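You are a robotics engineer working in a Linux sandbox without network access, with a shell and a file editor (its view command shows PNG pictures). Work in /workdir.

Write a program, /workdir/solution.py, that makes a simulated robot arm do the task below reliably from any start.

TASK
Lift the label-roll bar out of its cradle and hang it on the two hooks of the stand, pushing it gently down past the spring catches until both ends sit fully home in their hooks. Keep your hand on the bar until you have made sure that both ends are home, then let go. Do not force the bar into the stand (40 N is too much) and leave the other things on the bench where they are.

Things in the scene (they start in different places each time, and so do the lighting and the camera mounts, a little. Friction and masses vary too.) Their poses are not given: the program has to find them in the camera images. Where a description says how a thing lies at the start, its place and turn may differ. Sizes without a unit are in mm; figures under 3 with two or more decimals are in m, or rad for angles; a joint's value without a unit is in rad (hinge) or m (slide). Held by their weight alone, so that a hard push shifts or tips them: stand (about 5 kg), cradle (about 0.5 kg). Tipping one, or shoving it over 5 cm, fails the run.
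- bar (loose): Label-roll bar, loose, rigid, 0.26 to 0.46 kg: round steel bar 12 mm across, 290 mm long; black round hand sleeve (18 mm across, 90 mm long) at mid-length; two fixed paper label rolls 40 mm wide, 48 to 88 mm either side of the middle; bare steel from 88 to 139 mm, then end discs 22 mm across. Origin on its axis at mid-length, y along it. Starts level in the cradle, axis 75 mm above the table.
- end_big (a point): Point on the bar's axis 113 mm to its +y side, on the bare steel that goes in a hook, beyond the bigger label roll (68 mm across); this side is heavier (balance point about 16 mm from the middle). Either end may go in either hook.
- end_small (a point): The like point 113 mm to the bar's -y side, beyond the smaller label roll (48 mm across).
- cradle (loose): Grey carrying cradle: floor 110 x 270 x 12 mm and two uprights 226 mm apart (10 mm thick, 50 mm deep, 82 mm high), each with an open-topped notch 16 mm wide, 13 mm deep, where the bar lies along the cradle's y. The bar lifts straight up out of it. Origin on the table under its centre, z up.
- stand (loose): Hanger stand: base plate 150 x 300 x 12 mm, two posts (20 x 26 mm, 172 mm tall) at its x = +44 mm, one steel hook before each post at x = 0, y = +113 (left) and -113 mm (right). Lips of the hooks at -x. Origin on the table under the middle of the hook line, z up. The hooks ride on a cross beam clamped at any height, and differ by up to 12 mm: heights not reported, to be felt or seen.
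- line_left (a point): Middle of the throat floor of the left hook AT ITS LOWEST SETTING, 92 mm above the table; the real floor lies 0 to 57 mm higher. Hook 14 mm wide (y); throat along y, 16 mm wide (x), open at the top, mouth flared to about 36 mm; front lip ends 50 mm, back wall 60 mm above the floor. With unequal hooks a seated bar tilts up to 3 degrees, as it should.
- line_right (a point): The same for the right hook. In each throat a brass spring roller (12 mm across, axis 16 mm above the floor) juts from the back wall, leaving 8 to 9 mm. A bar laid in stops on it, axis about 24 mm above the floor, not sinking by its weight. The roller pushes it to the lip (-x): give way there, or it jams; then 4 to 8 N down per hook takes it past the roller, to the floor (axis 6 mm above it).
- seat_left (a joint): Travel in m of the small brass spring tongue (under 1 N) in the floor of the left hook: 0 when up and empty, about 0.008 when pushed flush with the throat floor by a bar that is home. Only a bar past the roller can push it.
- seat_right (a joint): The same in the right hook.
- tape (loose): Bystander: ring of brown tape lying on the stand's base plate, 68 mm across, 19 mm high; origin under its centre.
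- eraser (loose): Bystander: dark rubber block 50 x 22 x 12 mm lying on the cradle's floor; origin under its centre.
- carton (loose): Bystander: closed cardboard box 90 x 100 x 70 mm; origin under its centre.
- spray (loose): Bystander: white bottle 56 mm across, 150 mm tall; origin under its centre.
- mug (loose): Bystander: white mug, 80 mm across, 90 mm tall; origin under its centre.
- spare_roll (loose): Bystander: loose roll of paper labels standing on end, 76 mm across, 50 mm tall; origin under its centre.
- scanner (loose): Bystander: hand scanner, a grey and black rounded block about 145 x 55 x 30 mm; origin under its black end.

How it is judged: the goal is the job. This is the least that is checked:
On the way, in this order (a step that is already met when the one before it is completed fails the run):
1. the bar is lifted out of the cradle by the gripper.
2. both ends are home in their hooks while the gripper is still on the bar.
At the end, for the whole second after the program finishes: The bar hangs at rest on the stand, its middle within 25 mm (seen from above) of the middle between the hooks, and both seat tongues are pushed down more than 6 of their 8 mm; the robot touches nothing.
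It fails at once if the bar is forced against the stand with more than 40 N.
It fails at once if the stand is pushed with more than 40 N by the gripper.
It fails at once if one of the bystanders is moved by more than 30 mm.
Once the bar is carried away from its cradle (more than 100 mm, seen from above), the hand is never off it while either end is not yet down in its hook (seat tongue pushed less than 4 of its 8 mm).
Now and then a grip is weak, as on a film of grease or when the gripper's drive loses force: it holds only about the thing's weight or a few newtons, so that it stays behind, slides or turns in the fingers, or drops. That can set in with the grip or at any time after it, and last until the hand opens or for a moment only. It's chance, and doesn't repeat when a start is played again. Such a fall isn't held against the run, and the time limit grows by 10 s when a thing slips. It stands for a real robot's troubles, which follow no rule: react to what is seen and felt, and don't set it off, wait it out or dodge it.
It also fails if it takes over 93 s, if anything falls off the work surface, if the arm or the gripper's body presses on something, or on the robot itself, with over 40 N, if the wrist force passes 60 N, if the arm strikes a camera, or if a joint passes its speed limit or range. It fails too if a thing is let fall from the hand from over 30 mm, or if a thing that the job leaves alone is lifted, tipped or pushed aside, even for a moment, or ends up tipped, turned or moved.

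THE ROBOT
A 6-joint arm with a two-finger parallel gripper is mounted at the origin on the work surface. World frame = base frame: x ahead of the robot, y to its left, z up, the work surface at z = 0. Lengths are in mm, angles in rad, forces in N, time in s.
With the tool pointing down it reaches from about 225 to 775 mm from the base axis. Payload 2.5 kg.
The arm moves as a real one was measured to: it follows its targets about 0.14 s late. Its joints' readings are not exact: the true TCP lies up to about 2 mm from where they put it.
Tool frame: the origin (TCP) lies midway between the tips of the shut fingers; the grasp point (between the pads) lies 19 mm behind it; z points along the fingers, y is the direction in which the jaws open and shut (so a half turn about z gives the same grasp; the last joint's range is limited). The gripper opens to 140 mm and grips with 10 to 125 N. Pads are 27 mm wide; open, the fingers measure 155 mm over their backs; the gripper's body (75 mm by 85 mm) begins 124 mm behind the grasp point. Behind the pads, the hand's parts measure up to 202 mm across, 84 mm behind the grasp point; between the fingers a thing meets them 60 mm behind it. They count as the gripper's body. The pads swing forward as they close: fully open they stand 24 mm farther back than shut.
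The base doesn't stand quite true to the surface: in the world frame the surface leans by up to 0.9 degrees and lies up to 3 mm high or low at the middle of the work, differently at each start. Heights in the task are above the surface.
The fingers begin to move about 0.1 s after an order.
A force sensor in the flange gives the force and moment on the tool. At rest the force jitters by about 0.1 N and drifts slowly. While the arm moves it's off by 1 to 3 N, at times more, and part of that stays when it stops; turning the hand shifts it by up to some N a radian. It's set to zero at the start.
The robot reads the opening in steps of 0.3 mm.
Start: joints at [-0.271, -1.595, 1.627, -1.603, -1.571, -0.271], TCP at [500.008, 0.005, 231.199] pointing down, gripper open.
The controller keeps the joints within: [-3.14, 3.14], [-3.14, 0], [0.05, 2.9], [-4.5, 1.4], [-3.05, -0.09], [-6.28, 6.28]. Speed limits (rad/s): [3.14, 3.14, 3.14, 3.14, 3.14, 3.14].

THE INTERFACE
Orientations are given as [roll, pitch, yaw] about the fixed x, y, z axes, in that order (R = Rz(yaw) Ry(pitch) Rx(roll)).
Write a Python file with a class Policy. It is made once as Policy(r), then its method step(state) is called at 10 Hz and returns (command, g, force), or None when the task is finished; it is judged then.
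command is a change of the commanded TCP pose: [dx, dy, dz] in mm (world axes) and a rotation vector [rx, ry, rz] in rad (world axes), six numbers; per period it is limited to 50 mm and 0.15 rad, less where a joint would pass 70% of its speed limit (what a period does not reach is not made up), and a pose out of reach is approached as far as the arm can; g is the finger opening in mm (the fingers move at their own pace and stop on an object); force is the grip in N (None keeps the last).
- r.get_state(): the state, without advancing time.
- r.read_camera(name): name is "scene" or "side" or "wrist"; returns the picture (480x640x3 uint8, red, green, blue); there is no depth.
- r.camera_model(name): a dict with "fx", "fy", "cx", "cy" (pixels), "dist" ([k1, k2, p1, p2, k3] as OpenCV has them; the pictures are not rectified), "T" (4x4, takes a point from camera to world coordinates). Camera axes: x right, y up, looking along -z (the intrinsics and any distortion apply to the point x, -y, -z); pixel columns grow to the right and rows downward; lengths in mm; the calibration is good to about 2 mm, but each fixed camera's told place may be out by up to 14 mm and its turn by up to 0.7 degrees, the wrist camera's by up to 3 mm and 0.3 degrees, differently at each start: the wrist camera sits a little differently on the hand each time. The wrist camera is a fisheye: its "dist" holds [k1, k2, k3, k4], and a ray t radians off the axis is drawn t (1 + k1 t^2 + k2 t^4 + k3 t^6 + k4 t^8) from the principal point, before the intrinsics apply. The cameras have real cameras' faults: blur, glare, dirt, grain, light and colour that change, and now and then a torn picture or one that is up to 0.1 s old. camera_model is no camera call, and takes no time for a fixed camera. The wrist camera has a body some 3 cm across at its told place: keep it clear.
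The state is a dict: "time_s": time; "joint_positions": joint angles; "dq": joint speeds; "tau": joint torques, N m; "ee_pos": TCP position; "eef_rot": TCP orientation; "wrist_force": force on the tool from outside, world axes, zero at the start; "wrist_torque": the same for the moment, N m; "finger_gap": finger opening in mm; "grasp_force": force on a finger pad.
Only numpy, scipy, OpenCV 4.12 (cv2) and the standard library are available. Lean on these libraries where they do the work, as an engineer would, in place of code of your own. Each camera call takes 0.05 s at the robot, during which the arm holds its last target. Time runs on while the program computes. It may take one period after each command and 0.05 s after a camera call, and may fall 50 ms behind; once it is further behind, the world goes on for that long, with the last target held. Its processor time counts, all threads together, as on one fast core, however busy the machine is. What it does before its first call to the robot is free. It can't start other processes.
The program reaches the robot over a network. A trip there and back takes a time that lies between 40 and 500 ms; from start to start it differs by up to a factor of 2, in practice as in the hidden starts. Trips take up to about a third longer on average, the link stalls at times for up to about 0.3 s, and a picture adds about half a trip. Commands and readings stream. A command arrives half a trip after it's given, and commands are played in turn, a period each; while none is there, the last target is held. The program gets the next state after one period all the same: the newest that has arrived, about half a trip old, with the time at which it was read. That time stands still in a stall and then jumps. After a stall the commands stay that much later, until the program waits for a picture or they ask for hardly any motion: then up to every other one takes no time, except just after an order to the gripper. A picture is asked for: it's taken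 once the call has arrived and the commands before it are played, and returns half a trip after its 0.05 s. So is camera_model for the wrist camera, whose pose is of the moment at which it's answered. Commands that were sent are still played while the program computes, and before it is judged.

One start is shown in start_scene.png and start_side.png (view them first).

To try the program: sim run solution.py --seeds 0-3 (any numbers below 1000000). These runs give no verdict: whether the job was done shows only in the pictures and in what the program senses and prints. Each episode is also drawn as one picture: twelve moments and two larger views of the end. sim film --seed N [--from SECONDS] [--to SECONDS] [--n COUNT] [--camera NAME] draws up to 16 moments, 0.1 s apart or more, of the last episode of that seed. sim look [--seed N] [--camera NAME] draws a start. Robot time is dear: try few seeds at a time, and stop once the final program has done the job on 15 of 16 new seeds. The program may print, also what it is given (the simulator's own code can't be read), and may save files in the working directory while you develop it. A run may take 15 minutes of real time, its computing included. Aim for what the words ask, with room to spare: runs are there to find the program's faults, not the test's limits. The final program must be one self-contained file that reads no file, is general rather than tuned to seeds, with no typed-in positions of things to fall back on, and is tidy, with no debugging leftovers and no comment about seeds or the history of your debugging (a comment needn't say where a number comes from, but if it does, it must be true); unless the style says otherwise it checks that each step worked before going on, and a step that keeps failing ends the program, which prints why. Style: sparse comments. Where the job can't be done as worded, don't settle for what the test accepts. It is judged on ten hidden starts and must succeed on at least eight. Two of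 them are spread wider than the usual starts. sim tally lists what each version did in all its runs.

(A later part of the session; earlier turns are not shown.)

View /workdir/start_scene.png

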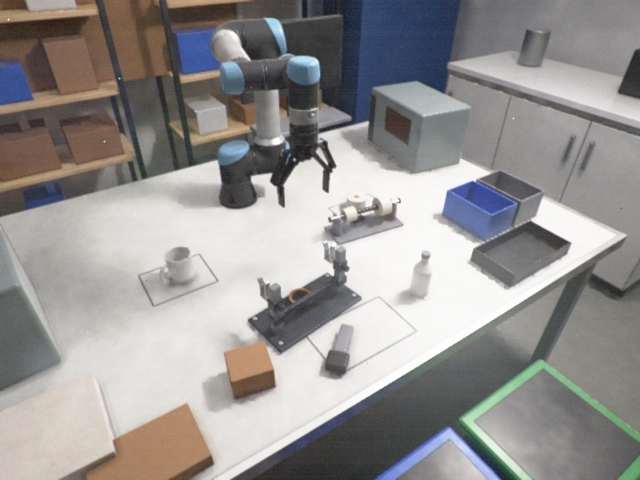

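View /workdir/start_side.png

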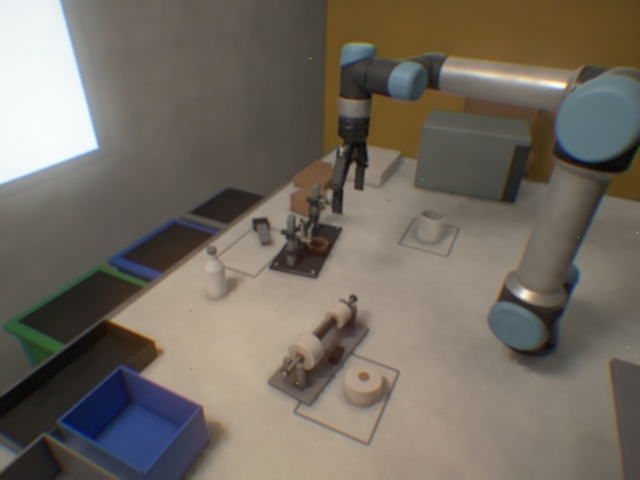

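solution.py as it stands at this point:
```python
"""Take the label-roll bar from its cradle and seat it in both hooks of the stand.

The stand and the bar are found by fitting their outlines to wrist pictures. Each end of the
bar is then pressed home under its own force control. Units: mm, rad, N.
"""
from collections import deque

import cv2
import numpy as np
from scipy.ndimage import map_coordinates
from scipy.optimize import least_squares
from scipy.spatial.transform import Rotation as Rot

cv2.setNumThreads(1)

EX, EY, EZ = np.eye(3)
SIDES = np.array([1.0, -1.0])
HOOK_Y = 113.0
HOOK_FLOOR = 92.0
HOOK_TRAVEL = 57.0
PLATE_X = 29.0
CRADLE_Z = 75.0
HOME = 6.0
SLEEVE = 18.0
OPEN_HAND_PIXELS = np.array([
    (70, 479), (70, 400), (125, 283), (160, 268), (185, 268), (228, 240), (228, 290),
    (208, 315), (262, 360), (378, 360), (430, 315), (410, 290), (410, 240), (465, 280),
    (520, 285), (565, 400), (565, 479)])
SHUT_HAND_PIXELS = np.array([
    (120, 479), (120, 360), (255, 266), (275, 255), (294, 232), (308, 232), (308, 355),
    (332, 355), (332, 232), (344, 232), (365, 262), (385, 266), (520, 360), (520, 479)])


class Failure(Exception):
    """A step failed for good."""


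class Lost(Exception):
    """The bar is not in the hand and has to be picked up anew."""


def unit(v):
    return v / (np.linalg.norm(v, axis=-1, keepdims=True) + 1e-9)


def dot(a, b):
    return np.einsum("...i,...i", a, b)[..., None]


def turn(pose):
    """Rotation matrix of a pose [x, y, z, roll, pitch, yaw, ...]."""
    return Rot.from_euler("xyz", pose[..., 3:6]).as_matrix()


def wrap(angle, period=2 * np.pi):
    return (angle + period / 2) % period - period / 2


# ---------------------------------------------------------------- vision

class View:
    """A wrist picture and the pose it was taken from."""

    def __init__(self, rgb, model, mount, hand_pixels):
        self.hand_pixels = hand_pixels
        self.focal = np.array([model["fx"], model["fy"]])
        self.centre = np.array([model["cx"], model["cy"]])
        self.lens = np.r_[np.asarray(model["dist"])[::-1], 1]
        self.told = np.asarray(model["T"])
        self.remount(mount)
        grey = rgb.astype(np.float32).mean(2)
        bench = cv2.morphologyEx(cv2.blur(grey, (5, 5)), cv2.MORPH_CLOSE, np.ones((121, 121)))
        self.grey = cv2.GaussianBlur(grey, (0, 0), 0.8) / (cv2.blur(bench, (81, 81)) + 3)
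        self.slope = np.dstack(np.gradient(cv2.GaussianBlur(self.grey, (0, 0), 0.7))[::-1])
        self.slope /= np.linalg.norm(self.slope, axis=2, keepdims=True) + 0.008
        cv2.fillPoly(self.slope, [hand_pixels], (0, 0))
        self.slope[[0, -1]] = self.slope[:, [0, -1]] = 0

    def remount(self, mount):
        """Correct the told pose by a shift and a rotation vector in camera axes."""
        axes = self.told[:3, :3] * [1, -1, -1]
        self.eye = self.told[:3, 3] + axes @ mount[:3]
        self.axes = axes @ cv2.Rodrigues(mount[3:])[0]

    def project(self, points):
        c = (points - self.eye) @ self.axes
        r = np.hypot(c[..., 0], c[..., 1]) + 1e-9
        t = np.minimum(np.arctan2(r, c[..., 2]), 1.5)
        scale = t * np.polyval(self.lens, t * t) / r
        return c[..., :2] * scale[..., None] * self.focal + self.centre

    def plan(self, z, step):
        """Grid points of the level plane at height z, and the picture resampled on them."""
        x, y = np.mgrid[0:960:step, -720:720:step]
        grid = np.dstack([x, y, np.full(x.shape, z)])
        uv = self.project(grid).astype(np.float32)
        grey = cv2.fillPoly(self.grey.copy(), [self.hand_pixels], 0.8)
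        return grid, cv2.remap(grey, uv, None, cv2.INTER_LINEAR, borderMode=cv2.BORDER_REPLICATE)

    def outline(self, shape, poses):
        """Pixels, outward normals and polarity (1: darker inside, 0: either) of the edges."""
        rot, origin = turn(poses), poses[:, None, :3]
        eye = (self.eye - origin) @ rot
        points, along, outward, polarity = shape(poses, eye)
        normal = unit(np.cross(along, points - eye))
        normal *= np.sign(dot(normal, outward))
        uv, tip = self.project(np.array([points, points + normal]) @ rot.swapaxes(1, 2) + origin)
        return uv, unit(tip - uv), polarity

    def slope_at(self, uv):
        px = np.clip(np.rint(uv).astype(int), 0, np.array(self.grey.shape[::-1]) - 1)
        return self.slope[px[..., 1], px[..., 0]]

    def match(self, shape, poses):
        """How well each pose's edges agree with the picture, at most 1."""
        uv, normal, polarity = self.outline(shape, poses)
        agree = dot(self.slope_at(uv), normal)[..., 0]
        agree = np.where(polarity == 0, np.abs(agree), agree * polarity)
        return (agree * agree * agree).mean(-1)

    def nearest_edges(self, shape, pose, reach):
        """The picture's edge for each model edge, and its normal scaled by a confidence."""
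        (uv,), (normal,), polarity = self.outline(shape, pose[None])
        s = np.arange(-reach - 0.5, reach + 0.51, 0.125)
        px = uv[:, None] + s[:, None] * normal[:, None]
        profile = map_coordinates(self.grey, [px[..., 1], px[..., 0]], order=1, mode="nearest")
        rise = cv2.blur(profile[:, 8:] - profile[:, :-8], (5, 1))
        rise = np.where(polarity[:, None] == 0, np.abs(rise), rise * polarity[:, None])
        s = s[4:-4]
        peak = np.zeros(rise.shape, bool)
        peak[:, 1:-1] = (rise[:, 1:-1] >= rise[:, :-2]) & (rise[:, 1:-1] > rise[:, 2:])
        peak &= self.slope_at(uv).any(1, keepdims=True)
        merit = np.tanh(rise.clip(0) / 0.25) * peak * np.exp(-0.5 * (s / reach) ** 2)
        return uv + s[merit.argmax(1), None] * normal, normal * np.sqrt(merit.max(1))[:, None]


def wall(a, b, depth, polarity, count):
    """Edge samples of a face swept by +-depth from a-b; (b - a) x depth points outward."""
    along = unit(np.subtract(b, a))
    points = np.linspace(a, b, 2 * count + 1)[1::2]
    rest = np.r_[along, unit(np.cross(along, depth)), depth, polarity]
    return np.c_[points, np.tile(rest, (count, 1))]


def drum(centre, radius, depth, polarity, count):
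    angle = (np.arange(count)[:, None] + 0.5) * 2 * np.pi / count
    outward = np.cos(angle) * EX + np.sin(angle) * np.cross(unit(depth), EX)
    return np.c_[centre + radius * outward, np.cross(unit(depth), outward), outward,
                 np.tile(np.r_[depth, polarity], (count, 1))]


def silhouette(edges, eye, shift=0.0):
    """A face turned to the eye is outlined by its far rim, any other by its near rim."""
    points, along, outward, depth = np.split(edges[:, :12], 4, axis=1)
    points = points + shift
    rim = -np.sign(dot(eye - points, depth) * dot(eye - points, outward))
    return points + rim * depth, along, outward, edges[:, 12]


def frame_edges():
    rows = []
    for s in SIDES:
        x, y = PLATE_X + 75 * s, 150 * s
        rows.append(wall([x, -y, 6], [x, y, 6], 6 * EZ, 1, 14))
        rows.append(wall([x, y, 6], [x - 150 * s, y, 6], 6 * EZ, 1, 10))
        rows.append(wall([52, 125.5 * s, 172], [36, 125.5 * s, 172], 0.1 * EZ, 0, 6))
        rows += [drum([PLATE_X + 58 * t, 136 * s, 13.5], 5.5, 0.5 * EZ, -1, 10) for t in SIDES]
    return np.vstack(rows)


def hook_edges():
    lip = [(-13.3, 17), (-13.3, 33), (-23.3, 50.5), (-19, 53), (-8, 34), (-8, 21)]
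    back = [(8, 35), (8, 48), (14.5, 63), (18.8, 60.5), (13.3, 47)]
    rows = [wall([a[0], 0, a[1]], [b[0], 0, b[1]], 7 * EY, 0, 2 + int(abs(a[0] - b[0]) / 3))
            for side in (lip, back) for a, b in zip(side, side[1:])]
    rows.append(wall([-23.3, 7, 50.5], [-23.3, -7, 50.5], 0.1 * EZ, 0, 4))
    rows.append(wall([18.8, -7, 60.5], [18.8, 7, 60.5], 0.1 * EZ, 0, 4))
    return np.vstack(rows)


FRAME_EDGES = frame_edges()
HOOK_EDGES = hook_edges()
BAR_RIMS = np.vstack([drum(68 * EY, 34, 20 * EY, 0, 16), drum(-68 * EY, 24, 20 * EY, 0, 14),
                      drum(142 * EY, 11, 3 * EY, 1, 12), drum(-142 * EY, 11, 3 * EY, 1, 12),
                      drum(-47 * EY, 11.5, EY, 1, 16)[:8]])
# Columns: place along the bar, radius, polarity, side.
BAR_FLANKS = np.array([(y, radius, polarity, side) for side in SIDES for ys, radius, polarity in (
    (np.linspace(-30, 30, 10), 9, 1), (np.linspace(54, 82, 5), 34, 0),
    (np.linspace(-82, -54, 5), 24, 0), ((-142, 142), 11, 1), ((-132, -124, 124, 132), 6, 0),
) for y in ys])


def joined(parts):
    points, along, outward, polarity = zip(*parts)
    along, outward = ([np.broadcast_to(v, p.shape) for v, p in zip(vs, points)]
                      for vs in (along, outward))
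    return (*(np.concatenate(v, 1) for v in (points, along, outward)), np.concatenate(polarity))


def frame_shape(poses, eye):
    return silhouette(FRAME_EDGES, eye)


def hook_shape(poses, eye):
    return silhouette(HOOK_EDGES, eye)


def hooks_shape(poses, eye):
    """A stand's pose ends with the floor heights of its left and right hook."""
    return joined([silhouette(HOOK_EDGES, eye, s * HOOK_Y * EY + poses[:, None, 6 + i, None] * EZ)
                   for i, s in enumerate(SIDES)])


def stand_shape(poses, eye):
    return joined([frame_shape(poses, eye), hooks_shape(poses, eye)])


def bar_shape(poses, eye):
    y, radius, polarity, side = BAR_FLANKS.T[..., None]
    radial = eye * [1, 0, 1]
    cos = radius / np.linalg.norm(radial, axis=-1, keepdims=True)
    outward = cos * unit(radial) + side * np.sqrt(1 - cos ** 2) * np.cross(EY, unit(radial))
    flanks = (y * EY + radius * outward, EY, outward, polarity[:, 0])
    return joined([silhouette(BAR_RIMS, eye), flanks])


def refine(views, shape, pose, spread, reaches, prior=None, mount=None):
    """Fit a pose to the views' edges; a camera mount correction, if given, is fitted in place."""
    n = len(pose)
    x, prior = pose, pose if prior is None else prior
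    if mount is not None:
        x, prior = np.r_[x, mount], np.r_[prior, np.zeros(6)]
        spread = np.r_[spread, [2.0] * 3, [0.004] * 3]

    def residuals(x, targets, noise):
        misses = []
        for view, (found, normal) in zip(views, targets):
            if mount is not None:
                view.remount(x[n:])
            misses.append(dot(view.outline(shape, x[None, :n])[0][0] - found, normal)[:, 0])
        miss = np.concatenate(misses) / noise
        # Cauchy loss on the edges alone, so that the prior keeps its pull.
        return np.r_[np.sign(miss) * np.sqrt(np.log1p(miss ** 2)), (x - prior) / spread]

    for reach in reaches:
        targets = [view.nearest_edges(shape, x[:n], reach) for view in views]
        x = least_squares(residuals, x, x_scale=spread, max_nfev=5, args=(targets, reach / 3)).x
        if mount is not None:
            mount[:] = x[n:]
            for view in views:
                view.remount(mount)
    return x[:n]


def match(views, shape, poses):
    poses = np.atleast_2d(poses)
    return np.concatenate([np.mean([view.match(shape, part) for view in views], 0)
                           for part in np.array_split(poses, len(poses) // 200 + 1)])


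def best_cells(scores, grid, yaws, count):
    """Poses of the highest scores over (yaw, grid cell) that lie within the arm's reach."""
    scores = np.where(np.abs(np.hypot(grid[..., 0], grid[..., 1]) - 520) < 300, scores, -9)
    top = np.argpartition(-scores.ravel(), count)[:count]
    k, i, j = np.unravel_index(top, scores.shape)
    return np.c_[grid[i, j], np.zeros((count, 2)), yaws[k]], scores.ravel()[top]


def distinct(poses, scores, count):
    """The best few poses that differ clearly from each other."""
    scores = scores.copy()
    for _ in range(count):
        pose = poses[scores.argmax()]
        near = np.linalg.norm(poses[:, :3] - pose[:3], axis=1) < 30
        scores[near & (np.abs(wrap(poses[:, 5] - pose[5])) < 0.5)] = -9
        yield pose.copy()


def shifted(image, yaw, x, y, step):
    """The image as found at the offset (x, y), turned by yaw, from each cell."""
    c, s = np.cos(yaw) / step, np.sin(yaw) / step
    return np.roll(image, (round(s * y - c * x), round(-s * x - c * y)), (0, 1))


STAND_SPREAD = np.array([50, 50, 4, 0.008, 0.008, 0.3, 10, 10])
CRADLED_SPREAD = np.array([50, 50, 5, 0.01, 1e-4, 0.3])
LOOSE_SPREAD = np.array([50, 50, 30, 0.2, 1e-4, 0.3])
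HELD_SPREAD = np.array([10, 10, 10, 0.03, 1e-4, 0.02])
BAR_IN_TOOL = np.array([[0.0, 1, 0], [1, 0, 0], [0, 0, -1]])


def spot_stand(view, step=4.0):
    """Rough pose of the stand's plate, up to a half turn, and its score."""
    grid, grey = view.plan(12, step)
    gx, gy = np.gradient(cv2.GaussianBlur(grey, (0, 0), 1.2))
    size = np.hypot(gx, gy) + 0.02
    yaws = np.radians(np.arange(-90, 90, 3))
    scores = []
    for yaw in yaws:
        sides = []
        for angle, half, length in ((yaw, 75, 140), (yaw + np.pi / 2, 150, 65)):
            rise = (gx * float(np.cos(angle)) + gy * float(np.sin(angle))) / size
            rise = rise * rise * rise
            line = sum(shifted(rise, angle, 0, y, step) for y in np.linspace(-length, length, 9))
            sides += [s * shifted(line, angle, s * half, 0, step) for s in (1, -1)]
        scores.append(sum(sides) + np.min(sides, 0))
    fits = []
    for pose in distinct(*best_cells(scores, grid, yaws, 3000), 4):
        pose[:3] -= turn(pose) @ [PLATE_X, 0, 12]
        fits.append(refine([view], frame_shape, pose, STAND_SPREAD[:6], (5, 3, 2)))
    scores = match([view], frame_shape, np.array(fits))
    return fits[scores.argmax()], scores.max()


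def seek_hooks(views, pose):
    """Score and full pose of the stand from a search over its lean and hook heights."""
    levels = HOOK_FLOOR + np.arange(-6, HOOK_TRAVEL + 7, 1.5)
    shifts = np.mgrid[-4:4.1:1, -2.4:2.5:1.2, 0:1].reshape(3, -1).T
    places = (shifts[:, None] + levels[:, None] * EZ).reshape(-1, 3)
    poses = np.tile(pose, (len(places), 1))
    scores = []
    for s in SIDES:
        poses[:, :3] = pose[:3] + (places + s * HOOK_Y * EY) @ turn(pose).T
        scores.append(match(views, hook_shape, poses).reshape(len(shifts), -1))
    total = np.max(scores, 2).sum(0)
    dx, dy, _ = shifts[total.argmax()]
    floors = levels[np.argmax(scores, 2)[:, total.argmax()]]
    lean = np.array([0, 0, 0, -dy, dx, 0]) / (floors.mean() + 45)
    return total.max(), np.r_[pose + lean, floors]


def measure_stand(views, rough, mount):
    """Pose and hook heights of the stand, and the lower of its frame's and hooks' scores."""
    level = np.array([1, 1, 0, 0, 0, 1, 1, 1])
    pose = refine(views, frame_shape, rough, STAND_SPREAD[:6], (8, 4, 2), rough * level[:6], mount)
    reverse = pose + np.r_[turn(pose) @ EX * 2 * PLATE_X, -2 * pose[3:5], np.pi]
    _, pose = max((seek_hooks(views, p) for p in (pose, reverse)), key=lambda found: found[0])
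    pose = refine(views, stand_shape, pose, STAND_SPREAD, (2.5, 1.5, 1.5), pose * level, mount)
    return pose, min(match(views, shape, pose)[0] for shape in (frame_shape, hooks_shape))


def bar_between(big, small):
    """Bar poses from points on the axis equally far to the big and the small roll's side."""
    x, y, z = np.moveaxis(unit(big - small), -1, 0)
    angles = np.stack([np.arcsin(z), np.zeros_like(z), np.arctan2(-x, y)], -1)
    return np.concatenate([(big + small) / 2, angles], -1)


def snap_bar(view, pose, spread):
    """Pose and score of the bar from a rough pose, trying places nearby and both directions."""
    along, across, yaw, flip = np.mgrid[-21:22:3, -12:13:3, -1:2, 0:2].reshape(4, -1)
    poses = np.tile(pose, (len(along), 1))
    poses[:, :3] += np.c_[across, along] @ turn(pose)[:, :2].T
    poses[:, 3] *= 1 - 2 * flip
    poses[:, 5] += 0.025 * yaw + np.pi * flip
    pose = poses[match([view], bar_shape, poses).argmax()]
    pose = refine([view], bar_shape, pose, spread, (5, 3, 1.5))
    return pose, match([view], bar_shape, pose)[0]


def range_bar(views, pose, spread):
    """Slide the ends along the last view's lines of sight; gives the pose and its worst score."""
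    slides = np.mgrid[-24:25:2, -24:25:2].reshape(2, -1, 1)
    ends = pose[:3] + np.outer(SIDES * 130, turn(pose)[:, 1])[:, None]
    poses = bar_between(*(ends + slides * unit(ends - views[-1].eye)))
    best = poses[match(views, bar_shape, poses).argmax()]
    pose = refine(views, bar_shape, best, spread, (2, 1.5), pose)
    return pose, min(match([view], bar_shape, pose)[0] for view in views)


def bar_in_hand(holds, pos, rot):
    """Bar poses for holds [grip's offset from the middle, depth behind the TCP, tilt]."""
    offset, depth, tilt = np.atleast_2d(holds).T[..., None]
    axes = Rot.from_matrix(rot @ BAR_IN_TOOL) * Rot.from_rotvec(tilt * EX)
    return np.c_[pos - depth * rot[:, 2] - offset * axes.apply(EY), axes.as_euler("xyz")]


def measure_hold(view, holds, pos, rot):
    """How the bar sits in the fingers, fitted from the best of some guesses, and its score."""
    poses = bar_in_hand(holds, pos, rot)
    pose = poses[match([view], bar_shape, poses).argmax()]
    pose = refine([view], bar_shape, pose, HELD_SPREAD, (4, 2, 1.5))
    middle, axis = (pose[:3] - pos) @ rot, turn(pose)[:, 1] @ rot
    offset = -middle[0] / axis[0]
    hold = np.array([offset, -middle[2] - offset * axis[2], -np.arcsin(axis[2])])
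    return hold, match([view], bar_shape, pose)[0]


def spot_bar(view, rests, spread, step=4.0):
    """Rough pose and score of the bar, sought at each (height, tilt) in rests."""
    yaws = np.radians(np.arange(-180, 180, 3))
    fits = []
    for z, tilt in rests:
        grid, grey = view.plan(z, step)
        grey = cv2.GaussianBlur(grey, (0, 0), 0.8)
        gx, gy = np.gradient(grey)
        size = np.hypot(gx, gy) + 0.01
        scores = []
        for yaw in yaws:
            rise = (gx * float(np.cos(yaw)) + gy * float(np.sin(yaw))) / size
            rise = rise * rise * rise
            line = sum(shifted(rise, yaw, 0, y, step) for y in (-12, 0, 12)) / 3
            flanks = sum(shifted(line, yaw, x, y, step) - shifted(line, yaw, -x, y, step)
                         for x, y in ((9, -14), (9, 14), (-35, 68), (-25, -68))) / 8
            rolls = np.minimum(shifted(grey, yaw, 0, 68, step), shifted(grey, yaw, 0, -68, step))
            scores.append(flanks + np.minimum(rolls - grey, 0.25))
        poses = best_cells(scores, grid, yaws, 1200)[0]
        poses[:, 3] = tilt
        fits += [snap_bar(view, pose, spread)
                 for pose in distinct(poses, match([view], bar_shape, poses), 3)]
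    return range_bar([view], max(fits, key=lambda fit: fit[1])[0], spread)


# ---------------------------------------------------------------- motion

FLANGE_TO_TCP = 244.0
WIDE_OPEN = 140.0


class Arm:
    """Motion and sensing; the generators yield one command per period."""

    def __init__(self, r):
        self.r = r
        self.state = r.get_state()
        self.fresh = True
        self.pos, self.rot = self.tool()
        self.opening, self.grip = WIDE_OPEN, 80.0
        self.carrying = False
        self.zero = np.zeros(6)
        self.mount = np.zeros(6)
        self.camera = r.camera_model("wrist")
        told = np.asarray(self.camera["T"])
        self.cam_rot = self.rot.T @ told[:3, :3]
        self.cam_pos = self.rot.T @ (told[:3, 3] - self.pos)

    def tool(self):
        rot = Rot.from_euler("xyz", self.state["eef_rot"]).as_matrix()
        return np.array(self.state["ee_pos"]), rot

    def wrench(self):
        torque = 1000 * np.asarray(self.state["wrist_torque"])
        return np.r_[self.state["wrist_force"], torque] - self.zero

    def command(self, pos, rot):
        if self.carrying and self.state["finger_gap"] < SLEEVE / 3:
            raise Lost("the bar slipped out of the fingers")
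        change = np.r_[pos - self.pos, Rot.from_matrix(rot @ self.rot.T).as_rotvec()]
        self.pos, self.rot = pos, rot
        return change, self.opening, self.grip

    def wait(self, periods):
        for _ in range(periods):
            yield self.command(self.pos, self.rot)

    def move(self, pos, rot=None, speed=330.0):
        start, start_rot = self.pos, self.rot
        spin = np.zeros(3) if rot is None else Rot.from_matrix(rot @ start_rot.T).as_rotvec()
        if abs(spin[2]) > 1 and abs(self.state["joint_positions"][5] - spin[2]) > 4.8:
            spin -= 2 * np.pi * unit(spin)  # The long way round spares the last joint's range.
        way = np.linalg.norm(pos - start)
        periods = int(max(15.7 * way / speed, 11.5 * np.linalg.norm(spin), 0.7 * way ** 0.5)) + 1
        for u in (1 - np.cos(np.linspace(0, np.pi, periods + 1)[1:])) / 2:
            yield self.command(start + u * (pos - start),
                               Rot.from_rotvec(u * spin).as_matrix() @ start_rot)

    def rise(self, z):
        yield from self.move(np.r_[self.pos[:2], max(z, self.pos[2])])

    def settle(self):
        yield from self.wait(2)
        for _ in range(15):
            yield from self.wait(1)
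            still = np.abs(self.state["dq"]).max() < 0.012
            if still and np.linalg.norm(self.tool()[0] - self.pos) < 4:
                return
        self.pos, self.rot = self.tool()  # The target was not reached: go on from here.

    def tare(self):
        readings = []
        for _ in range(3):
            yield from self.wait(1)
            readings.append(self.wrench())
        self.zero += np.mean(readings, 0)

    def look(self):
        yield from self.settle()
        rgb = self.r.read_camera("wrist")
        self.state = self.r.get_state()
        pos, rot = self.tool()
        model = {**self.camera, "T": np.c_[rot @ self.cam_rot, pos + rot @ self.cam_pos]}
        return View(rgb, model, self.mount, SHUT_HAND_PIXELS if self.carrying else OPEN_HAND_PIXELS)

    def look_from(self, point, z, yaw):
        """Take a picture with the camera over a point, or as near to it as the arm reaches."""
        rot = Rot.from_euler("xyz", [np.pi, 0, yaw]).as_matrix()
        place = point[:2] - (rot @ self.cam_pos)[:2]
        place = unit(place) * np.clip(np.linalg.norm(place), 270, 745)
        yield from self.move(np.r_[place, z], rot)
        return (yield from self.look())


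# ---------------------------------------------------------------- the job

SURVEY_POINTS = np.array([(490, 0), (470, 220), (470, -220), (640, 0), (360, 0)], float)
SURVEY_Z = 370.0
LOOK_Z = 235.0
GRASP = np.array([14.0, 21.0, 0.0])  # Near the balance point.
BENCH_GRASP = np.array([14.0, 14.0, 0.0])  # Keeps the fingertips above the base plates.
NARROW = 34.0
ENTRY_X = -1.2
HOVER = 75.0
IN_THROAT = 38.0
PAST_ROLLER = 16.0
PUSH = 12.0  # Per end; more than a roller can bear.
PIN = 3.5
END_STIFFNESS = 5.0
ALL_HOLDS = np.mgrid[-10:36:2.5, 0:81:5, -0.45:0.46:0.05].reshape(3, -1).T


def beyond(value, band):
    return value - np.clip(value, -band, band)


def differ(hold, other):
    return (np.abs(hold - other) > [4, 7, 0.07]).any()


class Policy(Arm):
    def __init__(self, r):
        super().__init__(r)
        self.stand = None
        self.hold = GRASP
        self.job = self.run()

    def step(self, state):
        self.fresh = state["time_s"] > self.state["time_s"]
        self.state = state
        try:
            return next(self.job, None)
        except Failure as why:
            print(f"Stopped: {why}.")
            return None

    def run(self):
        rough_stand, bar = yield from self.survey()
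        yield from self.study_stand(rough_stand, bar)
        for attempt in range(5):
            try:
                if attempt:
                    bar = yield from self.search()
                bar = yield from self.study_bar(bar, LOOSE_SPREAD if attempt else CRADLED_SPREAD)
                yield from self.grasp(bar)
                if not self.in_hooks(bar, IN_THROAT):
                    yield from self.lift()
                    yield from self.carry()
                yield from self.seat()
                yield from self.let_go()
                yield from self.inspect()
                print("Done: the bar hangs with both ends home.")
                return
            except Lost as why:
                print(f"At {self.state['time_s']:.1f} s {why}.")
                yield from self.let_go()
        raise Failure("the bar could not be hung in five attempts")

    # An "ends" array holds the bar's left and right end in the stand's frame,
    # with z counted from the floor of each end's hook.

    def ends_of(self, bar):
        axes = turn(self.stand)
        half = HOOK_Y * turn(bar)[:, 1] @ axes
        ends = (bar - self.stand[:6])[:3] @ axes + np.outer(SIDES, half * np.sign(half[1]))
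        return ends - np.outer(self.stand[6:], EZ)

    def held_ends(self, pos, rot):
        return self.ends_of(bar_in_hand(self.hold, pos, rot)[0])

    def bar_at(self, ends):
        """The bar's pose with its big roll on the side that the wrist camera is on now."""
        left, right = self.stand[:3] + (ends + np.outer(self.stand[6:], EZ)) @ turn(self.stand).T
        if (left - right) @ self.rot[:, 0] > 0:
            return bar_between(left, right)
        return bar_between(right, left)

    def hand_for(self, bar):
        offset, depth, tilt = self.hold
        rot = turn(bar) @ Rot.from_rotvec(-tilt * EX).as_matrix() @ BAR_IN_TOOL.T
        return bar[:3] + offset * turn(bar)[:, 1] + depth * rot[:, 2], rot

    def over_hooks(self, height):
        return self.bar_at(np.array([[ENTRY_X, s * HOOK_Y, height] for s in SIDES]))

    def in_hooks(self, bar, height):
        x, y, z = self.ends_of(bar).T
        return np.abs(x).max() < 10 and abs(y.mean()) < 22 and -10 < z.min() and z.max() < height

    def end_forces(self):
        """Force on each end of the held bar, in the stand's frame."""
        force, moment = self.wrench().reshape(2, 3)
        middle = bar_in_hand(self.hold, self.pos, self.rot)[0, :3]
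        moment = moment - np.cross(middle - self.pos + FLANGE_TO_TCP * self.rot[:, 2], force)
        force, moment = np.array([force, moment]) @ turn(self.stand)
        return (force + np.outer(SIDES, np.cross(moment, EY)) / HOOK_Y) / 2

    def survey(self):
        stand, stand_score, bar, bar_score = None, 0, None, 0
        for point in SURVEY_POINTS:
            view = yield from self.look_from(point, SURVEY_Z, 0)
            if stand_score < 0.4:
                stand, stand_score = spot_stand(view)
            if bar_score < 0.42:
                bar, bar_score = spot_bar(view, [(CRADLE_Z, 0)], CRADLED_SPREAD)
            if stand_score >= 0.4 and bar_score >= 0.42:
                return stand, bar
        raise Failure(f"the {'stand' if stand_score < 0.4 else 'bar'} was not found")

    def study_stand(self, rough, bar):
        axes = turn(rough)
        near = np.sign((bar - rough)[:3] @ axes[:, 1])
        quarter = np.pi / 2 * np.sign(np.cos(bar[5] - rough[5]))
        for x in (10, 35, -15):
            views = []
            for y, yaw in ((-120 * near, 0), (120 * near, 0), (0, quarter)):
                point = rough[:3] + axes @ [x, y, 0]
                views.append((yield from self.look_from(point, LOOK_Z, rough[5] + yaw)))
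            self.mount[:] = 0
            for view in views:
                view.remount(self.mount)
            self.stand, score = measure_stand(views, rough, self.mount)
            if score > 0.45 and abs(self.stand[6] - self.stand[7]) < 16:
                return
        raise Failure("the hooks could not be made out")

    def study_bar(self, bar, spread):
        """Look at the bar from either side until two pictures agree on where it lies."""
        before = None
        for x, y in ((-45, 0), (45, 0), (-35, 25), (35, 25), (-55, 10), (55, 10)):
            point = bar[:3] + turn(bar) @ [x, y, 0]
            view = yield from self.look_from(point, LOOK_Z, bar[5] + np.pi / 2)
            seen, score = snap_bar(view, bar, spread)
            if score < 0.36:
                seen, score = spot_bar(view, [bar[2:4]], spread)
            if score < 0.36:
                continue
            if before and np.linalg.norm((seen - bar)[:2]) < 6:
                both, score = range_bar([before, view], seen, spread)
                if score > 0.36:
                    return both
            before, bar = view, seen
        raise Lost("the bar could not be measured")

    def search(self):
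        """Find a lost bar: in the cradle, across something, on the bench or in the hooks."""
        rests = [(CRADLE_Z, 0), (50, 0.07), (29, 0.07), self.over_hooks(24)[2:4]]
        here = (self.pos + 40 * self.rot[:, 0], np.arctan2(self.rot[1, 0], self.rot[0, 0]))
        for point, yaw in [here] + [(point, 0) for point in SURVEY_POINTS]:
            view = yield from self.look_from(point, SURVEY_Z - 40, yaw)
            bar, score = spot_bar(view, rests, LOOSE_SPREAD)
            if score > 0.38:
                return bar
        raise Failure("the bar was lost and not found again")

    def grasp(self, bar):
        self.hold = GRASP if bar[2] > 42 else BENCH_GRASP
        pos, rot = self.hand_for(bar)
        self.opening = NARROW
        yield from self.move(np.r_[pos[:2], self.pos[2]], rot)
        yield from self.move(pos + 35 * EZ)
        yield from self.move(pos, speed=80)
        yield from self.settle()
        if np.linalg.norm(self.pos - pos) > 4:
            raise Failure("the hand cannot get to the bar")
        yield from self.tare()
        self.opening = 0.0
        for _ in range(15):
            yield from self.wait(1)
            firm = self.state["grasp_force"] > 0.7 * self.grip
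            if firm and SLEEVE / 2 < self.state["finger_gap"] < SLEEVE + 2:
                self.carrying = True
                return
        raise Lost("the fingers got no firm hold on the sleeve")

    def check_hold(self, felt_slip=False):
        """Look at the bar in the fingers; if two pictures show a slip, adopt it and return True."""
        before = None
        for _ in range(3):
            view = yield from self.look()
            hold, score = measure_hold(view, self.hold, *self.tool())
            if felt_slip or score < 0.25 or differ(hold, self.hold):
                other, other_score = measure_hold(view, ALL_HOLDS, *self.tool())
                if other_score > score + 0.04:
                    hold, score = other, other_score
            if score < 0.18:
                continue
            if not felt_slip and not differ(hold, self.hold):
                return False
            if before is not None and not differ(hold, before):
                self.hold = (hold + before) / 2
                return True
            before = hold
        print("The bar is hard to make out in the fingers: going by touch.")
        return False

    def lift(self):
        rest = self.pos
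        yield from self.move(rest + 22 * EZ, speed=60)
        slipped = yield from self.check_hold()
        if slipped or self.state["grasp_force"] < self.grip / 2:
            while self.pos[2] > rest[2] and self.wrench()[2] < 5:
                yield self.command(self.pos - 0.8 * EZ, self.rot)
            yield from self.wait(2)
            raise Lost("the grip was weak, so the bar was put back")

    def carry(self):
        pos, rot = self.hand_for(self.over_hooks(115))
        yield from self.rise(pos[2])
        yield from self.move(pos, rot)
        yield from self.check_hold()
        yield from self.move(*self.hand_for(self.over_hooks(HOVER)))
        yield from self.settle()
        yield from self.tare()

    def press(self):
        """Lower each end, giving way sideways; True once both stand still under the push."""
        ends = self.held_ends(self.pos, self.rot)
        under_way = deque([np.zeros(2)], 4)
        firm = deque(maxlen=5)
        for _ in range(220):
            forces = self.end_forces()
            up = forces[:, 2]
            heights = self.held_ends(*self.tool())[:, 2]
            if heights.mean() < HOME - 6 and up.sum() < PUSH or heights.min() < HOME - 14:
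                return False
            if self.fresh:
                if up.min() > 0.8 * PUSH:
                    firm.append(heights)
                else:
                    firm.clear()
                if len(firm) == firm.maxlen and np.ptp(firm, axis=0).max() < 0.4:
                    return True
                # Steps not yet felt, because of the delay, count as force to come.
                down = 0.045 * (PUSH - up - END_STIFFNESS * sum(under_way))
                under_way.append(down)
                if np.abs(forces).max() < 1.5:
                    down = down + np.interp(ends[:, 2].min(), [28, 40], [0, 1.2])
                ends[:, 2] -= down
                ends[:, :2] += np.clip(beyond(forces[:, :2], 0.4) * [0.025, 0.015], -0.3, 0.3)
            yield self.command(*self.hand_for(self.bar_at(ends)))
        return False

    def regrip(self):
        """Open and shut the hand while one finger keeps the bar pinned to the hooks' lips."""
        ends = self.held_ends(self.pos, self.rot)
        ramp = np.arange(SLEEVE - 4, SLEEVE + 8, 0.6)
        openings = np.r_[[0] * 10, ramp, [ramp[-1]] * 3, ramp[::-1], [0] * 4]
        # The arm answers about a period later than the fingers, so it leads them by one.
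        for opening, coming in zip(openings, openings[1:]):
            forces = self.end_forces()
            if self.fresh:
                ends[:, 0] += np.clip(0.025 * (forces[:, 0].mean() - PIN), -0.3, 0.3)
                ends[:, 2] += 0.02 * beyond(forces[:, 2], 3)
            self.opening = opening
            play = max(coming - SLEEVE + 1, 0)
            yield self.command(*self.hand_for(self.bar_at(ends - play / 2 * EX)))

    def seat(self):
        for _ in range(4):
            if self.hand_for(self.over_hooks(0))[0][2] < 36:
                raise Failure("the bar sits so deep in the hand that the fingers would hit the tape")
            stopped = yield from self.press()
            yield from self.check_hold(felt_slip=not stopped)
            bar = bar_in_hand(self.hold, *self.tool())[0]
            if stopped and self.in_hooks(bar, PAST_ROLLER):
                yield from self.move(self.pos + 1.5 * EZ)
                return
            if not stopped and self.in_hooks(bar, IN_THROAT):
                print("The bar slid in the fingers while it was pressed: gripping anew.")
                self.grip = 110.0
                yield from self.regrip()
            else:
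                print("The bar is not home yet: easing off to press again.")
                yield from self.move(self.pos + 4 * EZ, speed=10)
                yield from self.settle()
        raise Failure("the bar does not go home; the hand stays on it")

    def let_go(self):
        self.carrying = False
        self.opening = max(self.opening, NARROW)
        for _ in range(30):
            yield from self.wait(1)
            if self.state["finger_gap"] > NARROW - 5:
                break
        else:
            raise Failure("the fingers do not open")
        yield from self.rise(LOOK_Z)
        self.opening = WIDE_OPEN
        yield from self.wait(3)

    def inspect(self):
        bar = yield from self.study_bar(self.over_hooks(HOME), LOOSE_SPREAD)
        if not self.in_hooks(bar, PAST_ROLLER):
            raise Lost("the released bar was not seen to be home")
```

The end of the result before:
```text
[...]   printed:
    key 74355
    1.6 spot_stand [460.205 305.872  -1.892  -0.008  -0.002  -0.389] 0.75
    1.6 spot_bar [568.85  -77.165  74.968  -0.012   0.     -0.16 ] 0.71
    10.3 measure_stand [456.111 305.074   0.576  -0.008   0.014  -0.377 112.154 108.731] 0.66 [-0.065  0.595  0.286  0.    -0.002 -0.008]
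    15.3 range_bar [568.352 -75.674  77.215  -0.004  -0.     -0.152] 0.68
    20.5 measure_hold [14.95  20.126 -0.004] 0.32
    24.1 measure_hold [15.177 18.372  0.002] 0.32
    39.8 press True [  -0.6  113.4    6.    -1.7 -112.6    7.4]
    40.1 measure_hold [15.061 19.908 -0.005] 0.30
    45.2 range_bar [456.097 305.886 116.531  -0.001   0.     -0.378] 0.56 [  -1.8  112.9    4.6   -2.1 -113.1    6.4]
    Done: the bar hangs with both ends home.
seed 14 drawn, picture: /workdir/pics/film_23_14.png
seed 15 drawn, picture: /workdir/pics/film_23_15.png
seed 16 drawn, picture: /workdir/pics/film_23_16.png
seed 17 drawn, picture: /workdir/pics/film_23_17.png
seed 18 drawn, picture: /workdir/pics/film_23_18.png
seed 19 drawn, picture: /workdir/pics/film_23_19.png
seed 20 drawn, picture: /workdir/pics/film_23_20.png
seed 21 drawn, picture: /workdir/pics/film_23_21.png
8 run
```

```bash
cd /workdir; python3 - <<'E'
s=open('c.py').read()
s=s.replace('''        pos, rot = self.hand_for(self.over_hooks(115))
''','''        floors = self.stand[6:]
        top = max(POST_TOP, floors.max() + HOOK_TOP)
        pos, rot = self.hand_for(self.over_hooks(top + CLEARANCE - floors.mean()))
''')
s=s.replace("HOVER = 75.0\n","CLEARANCE = 54.0  # The big roll's radius and a margin.\nHOVER = HOOK_TOP + 12\n")
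s=s.replace("270, 745","270, 720")
s=s.replace('''                self.carrying = True
                return
        raise Lost("the fingers got no firm hold on the sleeve")
''','''                break
        else:
            raise Lost("the fingers got no firm hold on the sleeve")
        self.carrying = True
        view = yield from self.look()
        hold, score = measure_hold(view, self.hold, *self.tool())
        if score > 0.2:
            self.hold = (self.hold + hold) / 2
''')
s=s.replace('''                print("Done: the bar hangs with both ends home.")
''','')
a=s.index('    def inspect')
s=s[:a]+'''    def inspect(self):
        try:
            bar = yield from self.study_bar(self.over_hooks(HOME), LOOSE_SPREAD)
        except Lost:
            raise Failure("both ends were felt home, but the camera cannot confirm it") from None
        if not self.in_hooks(bar, PAST_ROLLER):
            raise Lost("the released bar was seen not to be home")
        left, right = self.ends_of(bar)[:, 2]
        print(f"Done: both ends are home, axis {left:.1f} and {right:.1f} mm above the floors.")
'''
s=s.replace('''"the bar sits so deep in the hand that the fingers would hit the tape"''','''"the bar has slid so far up that the fingers would hit the tape"''')
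open('c.py','w').write(s)
s=open('v.py').read()
s=s.replace("PLATE_X =","HOOK_TOP = 63.0\nPOST_TOP = 172.0\nPLATE_X =",1).replace("s, 172]","s, POST_TOP]")
open('v.py','w').write(s)
E
cat v.py c.py > solution.py; awk 'length>100' solution.py; wc -l solution.py; sed -n '/- the job/,$p' solution.py; sim run solution.py --seeds 100-107
```

```text
817 solution.py
# ---------------------------------------------------------------- the job

SURVEY_POINTS = np.array([(490, 0), (470, 220), (470, -220), (640, 0), (360, 0)], float)
SURVEY_Z = 370.0
LOOK_Z = 235.0
GRASP = np.array([14.0, 21.0, 0.0])  # Near the balance point.
BENCH_GRASP = np.array([14.0, 14.0, 0.0])  # Keeps the fingertips above the base plates.
NARROW = 34.0
ENTRY_X = -1.2
CLEARANCE = 54.0  # The big roll's radius and a margin.
HOVER = HOOK_TOP + 12
IN_THROAT = 38.0
PAST_ROLLER = 16.0
PUSH = 12.0  # Per end; more than a roller can bear.
PIN = 3.5
END_STIFFNESS = 5.0
ALL_HOLDS = np.mgrid[-10:36:2.5, 0:81:5, -0.45:0.46:0.05].reshape(3, -1).T


def beyond(value, band):
    return value - np.clip(value, -band, band)


def differ(hold, other):
    return (np.abs(hold - other) > [4, 7, 0.07]).any()


class Policy(Arm):
    def __init__(self, r):
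        super().__init__(r)
        self.stand = None
        self.hold = GRASP
        self.job = self.run()

    def step(self, state):
        self.fresh = state["time_s"] > self.state["time_s"]
        self.state = state
        try:
            return next(self.job, None)
        except Failure as why:
            print(f"Stopped: {why}.")
            return None

    def run(self):
        rough_stand, bar = yield from self.survey()
        yield from self.study_stand(rough_stand, bar)
        for attempt in range(5):
            try:
                if attempt:
                    bar = yield from self.search()
                bar = yield from self.study_bar(bar, LOOSE_SPREAD if attempt else CRADLED_SPREAD)
                yield from self.grasp(bar)
                if not self.in_hooks(bar, IN_THROAT):
                    yield from self.lift()
                    yield from self.carry()
                yield from self.seat()
                yield from self.let_go()
                yield from self.inspect()
                return
            except Lost as why:
                print(f"At {self.state['time_s']:.1f} s {why}.")
                yield from self.let_go()
        raise Failure("the bar could not be hung in five attempts")

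    # An "ends" array holds the bar's left and right end in the stand's frame,
    # with z counted from the floor of each end's hook.

    def ends_of(self, bar):
        axes = turn(self.stand)
        half = HOOK_Y * turn(bar)[:, 1] @ axes
        ends = (bar - self.stand[:6])[:3] @ axes + np.outer(SIDES, half * np.sign(half[1]))
        return ends - np.outer(self.stand[6:], EZ)

    def held_ends(self, pos, rot):
        return self.ends_of(bar_in_hand(self.hold, pos, rot)[0])

    def bar_at(self, ends):
        """The bar's pose with its big roll on the side that the wrist camera is on now."""
        left, right = self.stand[:3] + (ends + np.outer(self.stand[6:], EZ)) @ turn(self.stand).T
        if (left - right) @ self.rot[:, 0] > 0:
            return bar_between(left, right)
        return bar_between(right, left)

    def hand_for(self, bar):
        offset, depth, tilt = self.hold
        rot = turn(bar) @ Rot.from_rotvec(-tilt * EX).as_matrix() @ BAR_IN_TOOL.T
        return bar[:3] + offset * turn(bar)[:, 1] + depth * rot[:, 2], rot

    def over_hooks(self, height):
        return self.bar_at(np.array([[ENTRY_X, s * HOOK_Y, height] for s in SIDES]))

    def in_hooks(self, bar, height):
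        x, y, z = self.ends_of(bar).T
        return np.abs(x).max() < 10 and abs(y.mean()) < 22 and -10 < z.min() and z.max() < height

    def end_forces(self):
        """Force on each end of the held bar, in the stand's frame."""
        force, moment = self.wrench().reshape(2, 3)
        middle = bar_in_hand(self.hold, self.pos, self.rot)[0, :3]
        moment = moment - np.cross(middle - self.pos + FLANGE_TO_TCP * self.rot[:, 2], force)
        force, moment = np.array([force, moment]) @ turn(self.stand)
        return (force + np.outer(SIDES, np.cross(moment, EY)) / HOOK_Y) / 2

    def survey(self):
        stand, stand_score, bar, bar_score = None, 0, None, 0
        for point in SURVEY_POINTS:
            view = yield from self.look_from(point, SURVEY_Z, 0)
            if stand_score < 0.4:
                stand, stand_score = spot_stand(view)
            if bar_score < 0.42:
                bar, bar_score = spot_bar(view, [(CRADLE_Z, 0)], CRADLED_SPREAD)
            if stand_score >= 0.4 and bar_score >= 0.42:
                return stand, bar
        raise Failure(f"the {'stand' if stand_score < 0.4 else 'bar'} was not found")

    def study_stand(self, rough, bar):
        axes = turn(rough)
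        near = np.sign((bar - rough)[:3] @ axes[:, 1])
        quarter = np.pi / 2 * np.sign(np.cos(bar[5] - rough[5]))
        for x in (10, 35, -15):
            views = []
            for y, yaw in ((-120 * near, 0), (120 * near, 0), (0, quarter)):
                point = rough[:3] + axes @ [x, y, 0]
                views.append((yield from self.look_from(point, LOOK_Z, rough[5] + yaw)))
            self.mount[:] = 0
            for view in views:
                view.remount(self.mount)
            self.stand, score = measure_stand(views, rough, self.mount)
            if score > 0.45 and abs(self.stand[6] - self.stand[7]) < 16:
                return
        raise Failure("the hooks could not be made out")

    def study_bar(self, bar, spread):
        """Look at the bar from either side until two pictures agree on where it lies."""
        before = None
        for x, y in ((-45, 0), (45, 0), (-35, 25), (35, 25), (-55, 10), (55, 10)):
            point = bar[:3] + turn(bar) @ [x, y, 0]
            view = yield from self.look_from(point, LOOK_Z, bar[5] + np.pi / 2)
            seen, score = snap_bar(view, bar, spread)
            if score < 0.36:
                seen, score = spot_bar(view, [bar[2:4]], spread)
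            if score < 0.36:
                continue
            if before and np.linalg.norm((seen - bar)[:2]) < 6:
                both, score = range_bar([before, view], seen, spread)
                if score > 0.36:
                    return both
            before, bar = view, seen
        raise Lost("the bar could not be measured")

    def search(self):
        """Find a lost bar: in the cradle, across something, on the bench or in the hooks."""
        rests = [(CRADLE_Z, 0), (50, 0.07), (29, 0.07), self.over_hooks(24)[2:4]]
        here = (self.pos + 40 * self.rot[:, 0], np.arctan2(self.rot[1, 0], self.rot[0, 0]))
        for point, yaw in [here] + [(point, 0) for point in SURVEY_POINTS]:
            view = yield from self.look_from(point, SURVEY_Z - 40, yaw)
            bar, score = spot_bar(view, rests, LOOSE_SPREAD)
            if score > 0.38:
                return bar
        raise Failure("the bar was lost and not found again")

    def grasp(self, bar):
        self.hold = GRASP if bar[2] > 42 else BENCH_GRASP
        pos, rot = self.hand_for(bar)
        self.opening = NARROW
        yield from self.move(np.r_[pos[:2], self.pos[2]], rot)
        yield from self.move(pos + 35 * EZ)
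        yield from self.move(pos, speed=80)
        yield from self.settle()
        if np.linalg.norm(self.pos - pos) > 4:
            raise Failure("the hand cannot get to the bar")
        yield from self.tare()
        self.opening = 0.0
        for _ in range(15):
            yield from self.wait(1)
            firm = self.state["grasp_force"] > 0.7 * self.grip
            if firm and SLEEVE / 2 < self.state["finger_gap"] < SLEEVE + 2:
                break
        else:
            raise Lost("the fingers got no firm hold on the sleeve")
        self.carrying = True
        view = yield from self.look()
        hold, score = measure_hold(view, self.hold, *self.tool())
        if score > 0.2:
            self.hold = (self.hold + hold) / 2

    def check_hold(self, felt_slip=False):
        """Look at the bar in the fingers; if two pictures show a slip, adopt it and return True."""
        before = None
        for _ in range(3):
            view = yield from self.look()
            hold, score = measure_hold(view, self.hold, *self.tool())
            if felt_slip or score < 0.25 or differ(hold, self.hold):
                other, other_score = measure_hold(view, ALL_HOLDS, *self.tool())
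                if other_score > score + 0.04:
                    hold, score = other, other_score
            if score < 0.18:
                continue
            if not felt_slip and not differ(hold, self.hold):
                return False
            if before is not None and not differ(hold, before):
                self.hold = (hold + before) / 2
                return True
            before = hold
        print("The bar is hard to make out in the fingers: going by touch.")
        return False

    def lift(self):
        rest = self.pos
        yield from self.move(rest + 22 * EZ, speed=60)
        slipped = yield from self.check_hold()
        if slipped or self.state["grasp_force"] < self.grip / 2:
            while self.pos[2] > rest[2] and self.wrench()[2] < 5:
                yield self.command(self.pos - 0.8 * EZ, self.rot)
            yield from self.wait(2)
            raise Lost("the grip was weak, so the bar was put back")

    def carry(self):
        floors = self.stand[6:]
        top = max(POST_TOP, floors.max() + HOOK_TOP)
        pos, rot = self.hand_for(self.over_hooks(top + CLEARANCE - floors.mean()))
        yield from self.rise(pos[2])
        yield from self.move(pos, rot)
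        yield from self.check_hold()
        yield from self.move(*self.hand_for(self.over_hooks(HOVER)))
        yield from self.settle()
        yield from self.tare()

    def press(self):
        """Lower each end, giving way sideways; True once both stand still under the push."""
        ends = self.held_ends(self.pos, self.rot)
        under_way = deque([np.zeros(2)], 4)
        firm = deque(maxlen=5)
        for _ in range(220):
            forces = self.end_forces()
            up = forces[:, 2]
            heights = self.held_ends(*self.tool())[:, 2]
            if heights.mean() < HOME - 6 and up.sum() < PUSH or heights.min() < HOME - 14:
                return False
            if self.fresh:
                if up.min() > 0.8 * PUSH:
                    firm.append(heights)
                else:
                    firm.clear()
                if len(firm) == firm.maxlen and np.ptp(firm, axis=0).max() < 0.4:
                    return True
                # Steps not yet felt, because of the delay, count as force to come.
                down = 0.045 * (PUSH - up - END_STIFFNESS * sum(under_way))
                under_way.append(down)
                if np.abs(forces).max() < 1.5:
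                    down = down + np.interp(ends[:, 2].min(), [28, 40], [0, 1.2])
                ends[:, 2] -= down
                ends[:, :2] += np.clip(beyond(forces[:, :2], 0.4) * [0.025, 0.015], -0.3, 0.3)
            yield self.command(*self.hand_for(self.bar_at(ends)))
        return False

    def regrip(self):
        """Open and shut the hand while one finger keeps the bar pinned to the hooks' lips."""
        ends = self.held_ends(self.pos, self.rot)
        ramp = np.arange(SLEEVE - 4, SLEEVE + 8, 0.6)
        openings = np.r_[[0] * 10, ramp, [ramp[-1]] * 3, ramp[::-1], [0] * 4]
        # The arm answers about a period later than the fingers, so it leads them by one.
        for opening, coming in zip(openings, openings[1:]):
            forces = self.end_forces()
            if self.fresh:
                ends[:, 0] += np.clip(0.025 * (forces[:, 0].mean() - PIN), -0.3, 0.3)
                ends[:, 2] += 0.02 * beyond(forces[:, 2], 3)
            self.opening = opening
            play = max(coming - SLEEVE + 1, 0)
            yield self.command(*self.hand_for(self.bar_at(ends - play / 2 * EX)))

    def seat(self):
        for _ in range(4):
            if self.hand_for(self.over_hooks(0))[0][2] < 36:
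                raise Failure("the bar has slid so far up that the fingers would hit the tape")
            stopped = yield from self.press()
            yield from self.check_hold(felt_slip=not stopped)
            bar = bar_in_hand(self.hold, *self.tool())[0]
            if stopped and self.in_hooks(bar, PAST_ROLLER):
                yield from self.move(self.pos + 1.5 * EZ)
                return
            if not stopped and self.in_hooks(bar, IN_THROAT):
                print("The bar slid in the fingers while it was pressed: gripping anew.")
                self.grip = 110.0
                yield from self.regrip()
            else:
                print("The bar is not home yet: easing off to press again.")
                yield from self.move(self.pos + 4 * EZ, speed=10)
                yield from self.settle()
        raise Failure("the bar does not go home; the hand stays on it")

    def let_go(self):
        self.carrying = False
        self.opening = max(self.opening, NARROW)
        for _ in range(30):
            yield from self.wait(1)
            if self.state["finger_gap"] > NARROW - 5:
                break
        else:
            raise Failure("the fingers do not open")
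        yield from self.rise(LOOK_Z)
        self.opening = WIDE_OPEN
        yield from self.wait(3)

    def inspect(self):
        try:
            bar = yield from self.study_bar(self.over_hooks(HOME), LOOSE_SPREAD)
        except Lost:
            raise Failure("both ends were felt home, but the camera cannot confirm it") from None
        if not self.in_hooks(bar, PAST_ROLLER):
            raise Lost("the released bar was seen not to be home")
        left, right = self.ends_of(bar)[:, 2]
        print(f"Done: both ends are home, axis {left:.1f} and {right:.1f} mm above the floors.")
seed 100: ran (48.22 s, 1.77 s of it while the program computed)
  peaks (forces smoothed over 0.04 s; joint_speed as a share of its limit): {'wrist_N': 18.97, 'joint_speed': 0.39}
  printed:
    Done: both ends are home, axis 5.8 and 5.7 mm above the floors.
seed 101: ran (46.77 s, 1.82 s of it while the program computed)
  peaks (forces smoothed over 0.04 s; joint_speed as a share of its limit): {'wrist_N': 20.21, 'joint_speed': 0.51}
  printed:
    Done: both ends are home, axis 6.0 and 6.9 mm above the floors.
seed 102: ran (50.5 s, 2.02 s of it while the program computed)
  peaks (forces smoothed over 0.04 s; joint_speed as a share of its limit): {'wrist_N': 19.92, 'joint_speed': 0.38}
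  printed:
    Done: both ends are home, axis 7.0 and 6.2 mm above the floors.
seed 103: ran (74.73 s, 3.73 s of it while the program computed)
  peaks (forces smoothed over 0.04 s; joint_speed as a share of its limit): {'wrist_N': 15.39, 'joint_speed': 0.45}
  printed:
    The bar slid in the fingers while it was pressed: gripping anew.
    The bar is not home yet: easing off to press again.
    The bar slid in the fingers while it was pressed: gripping anew.
    The bar slid in the fingers while it was pressed: gripping anew.
    Stopped: the bar does not go home; the hand stays on it.
seed 104: ran (48.27 s, 1.78 s of it while the program computed)
  peaks (forces smoothed over 0.04 s; joint_speed as a share of its limit): {'wrist_N': 18.7, 'joint_speed': 0.38}
  printed:
    Done: both ends are home, axis 7.0 and 5.5 mm above the floors.
seed 105: ran (50.86 s, 1.69 s of it while the program computed)
  peaks (forces smoothed over 0.04 s; joint_speed as a share of its limit): {'wrist_N': 18.84, 'joint_speed': 0.38}
  printed:
    Done: both ends are home, axis 5.2 and 6.7 mm above the floors.
seed 106: ran (48.28 s, 1.69 s of it while the program computed)
  peaks (forces smoothed over 0.04 s; joint_speed as a share of its limit): {'wrist_N': 18.74, 'joint_speed': 0.42}
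  printed:
    Done: both ends are home, axis 5.8 and 6.7 mm above the floors.
seed 107: ran (50.83 s, 1.92 s of it while the program computed)
  peaks (forces smoothed over 0.04 s; joint_speed as a share of its limit): {'wrist_N': 19.34, 'joint_speed': 0.39}
  printed:
    Done: both ends are home, axis 5.6 and 5.7 mm above the floors.
seed 100 drawn, picture: /workdir/pics/film_31_100.png
seed 101 drawn, picture: /workdir/pics/film_31_101.png
seed 102 drawn, picture: /workdir/pics/film_31_102.png
seed 103 drawn, picture: /workdir/pics/film_31_103.png
seed 104 drawn, picture: /workdir/pics/film_31_104.png
seed 105 drawn, picture: /workdir/pics/film_31_105.png
seed 106 drawn, picture: /workdir/pics/film_31_106.png
seed 107 drawn, picture: /workdir/pics/film_31_107.png
8 run
```

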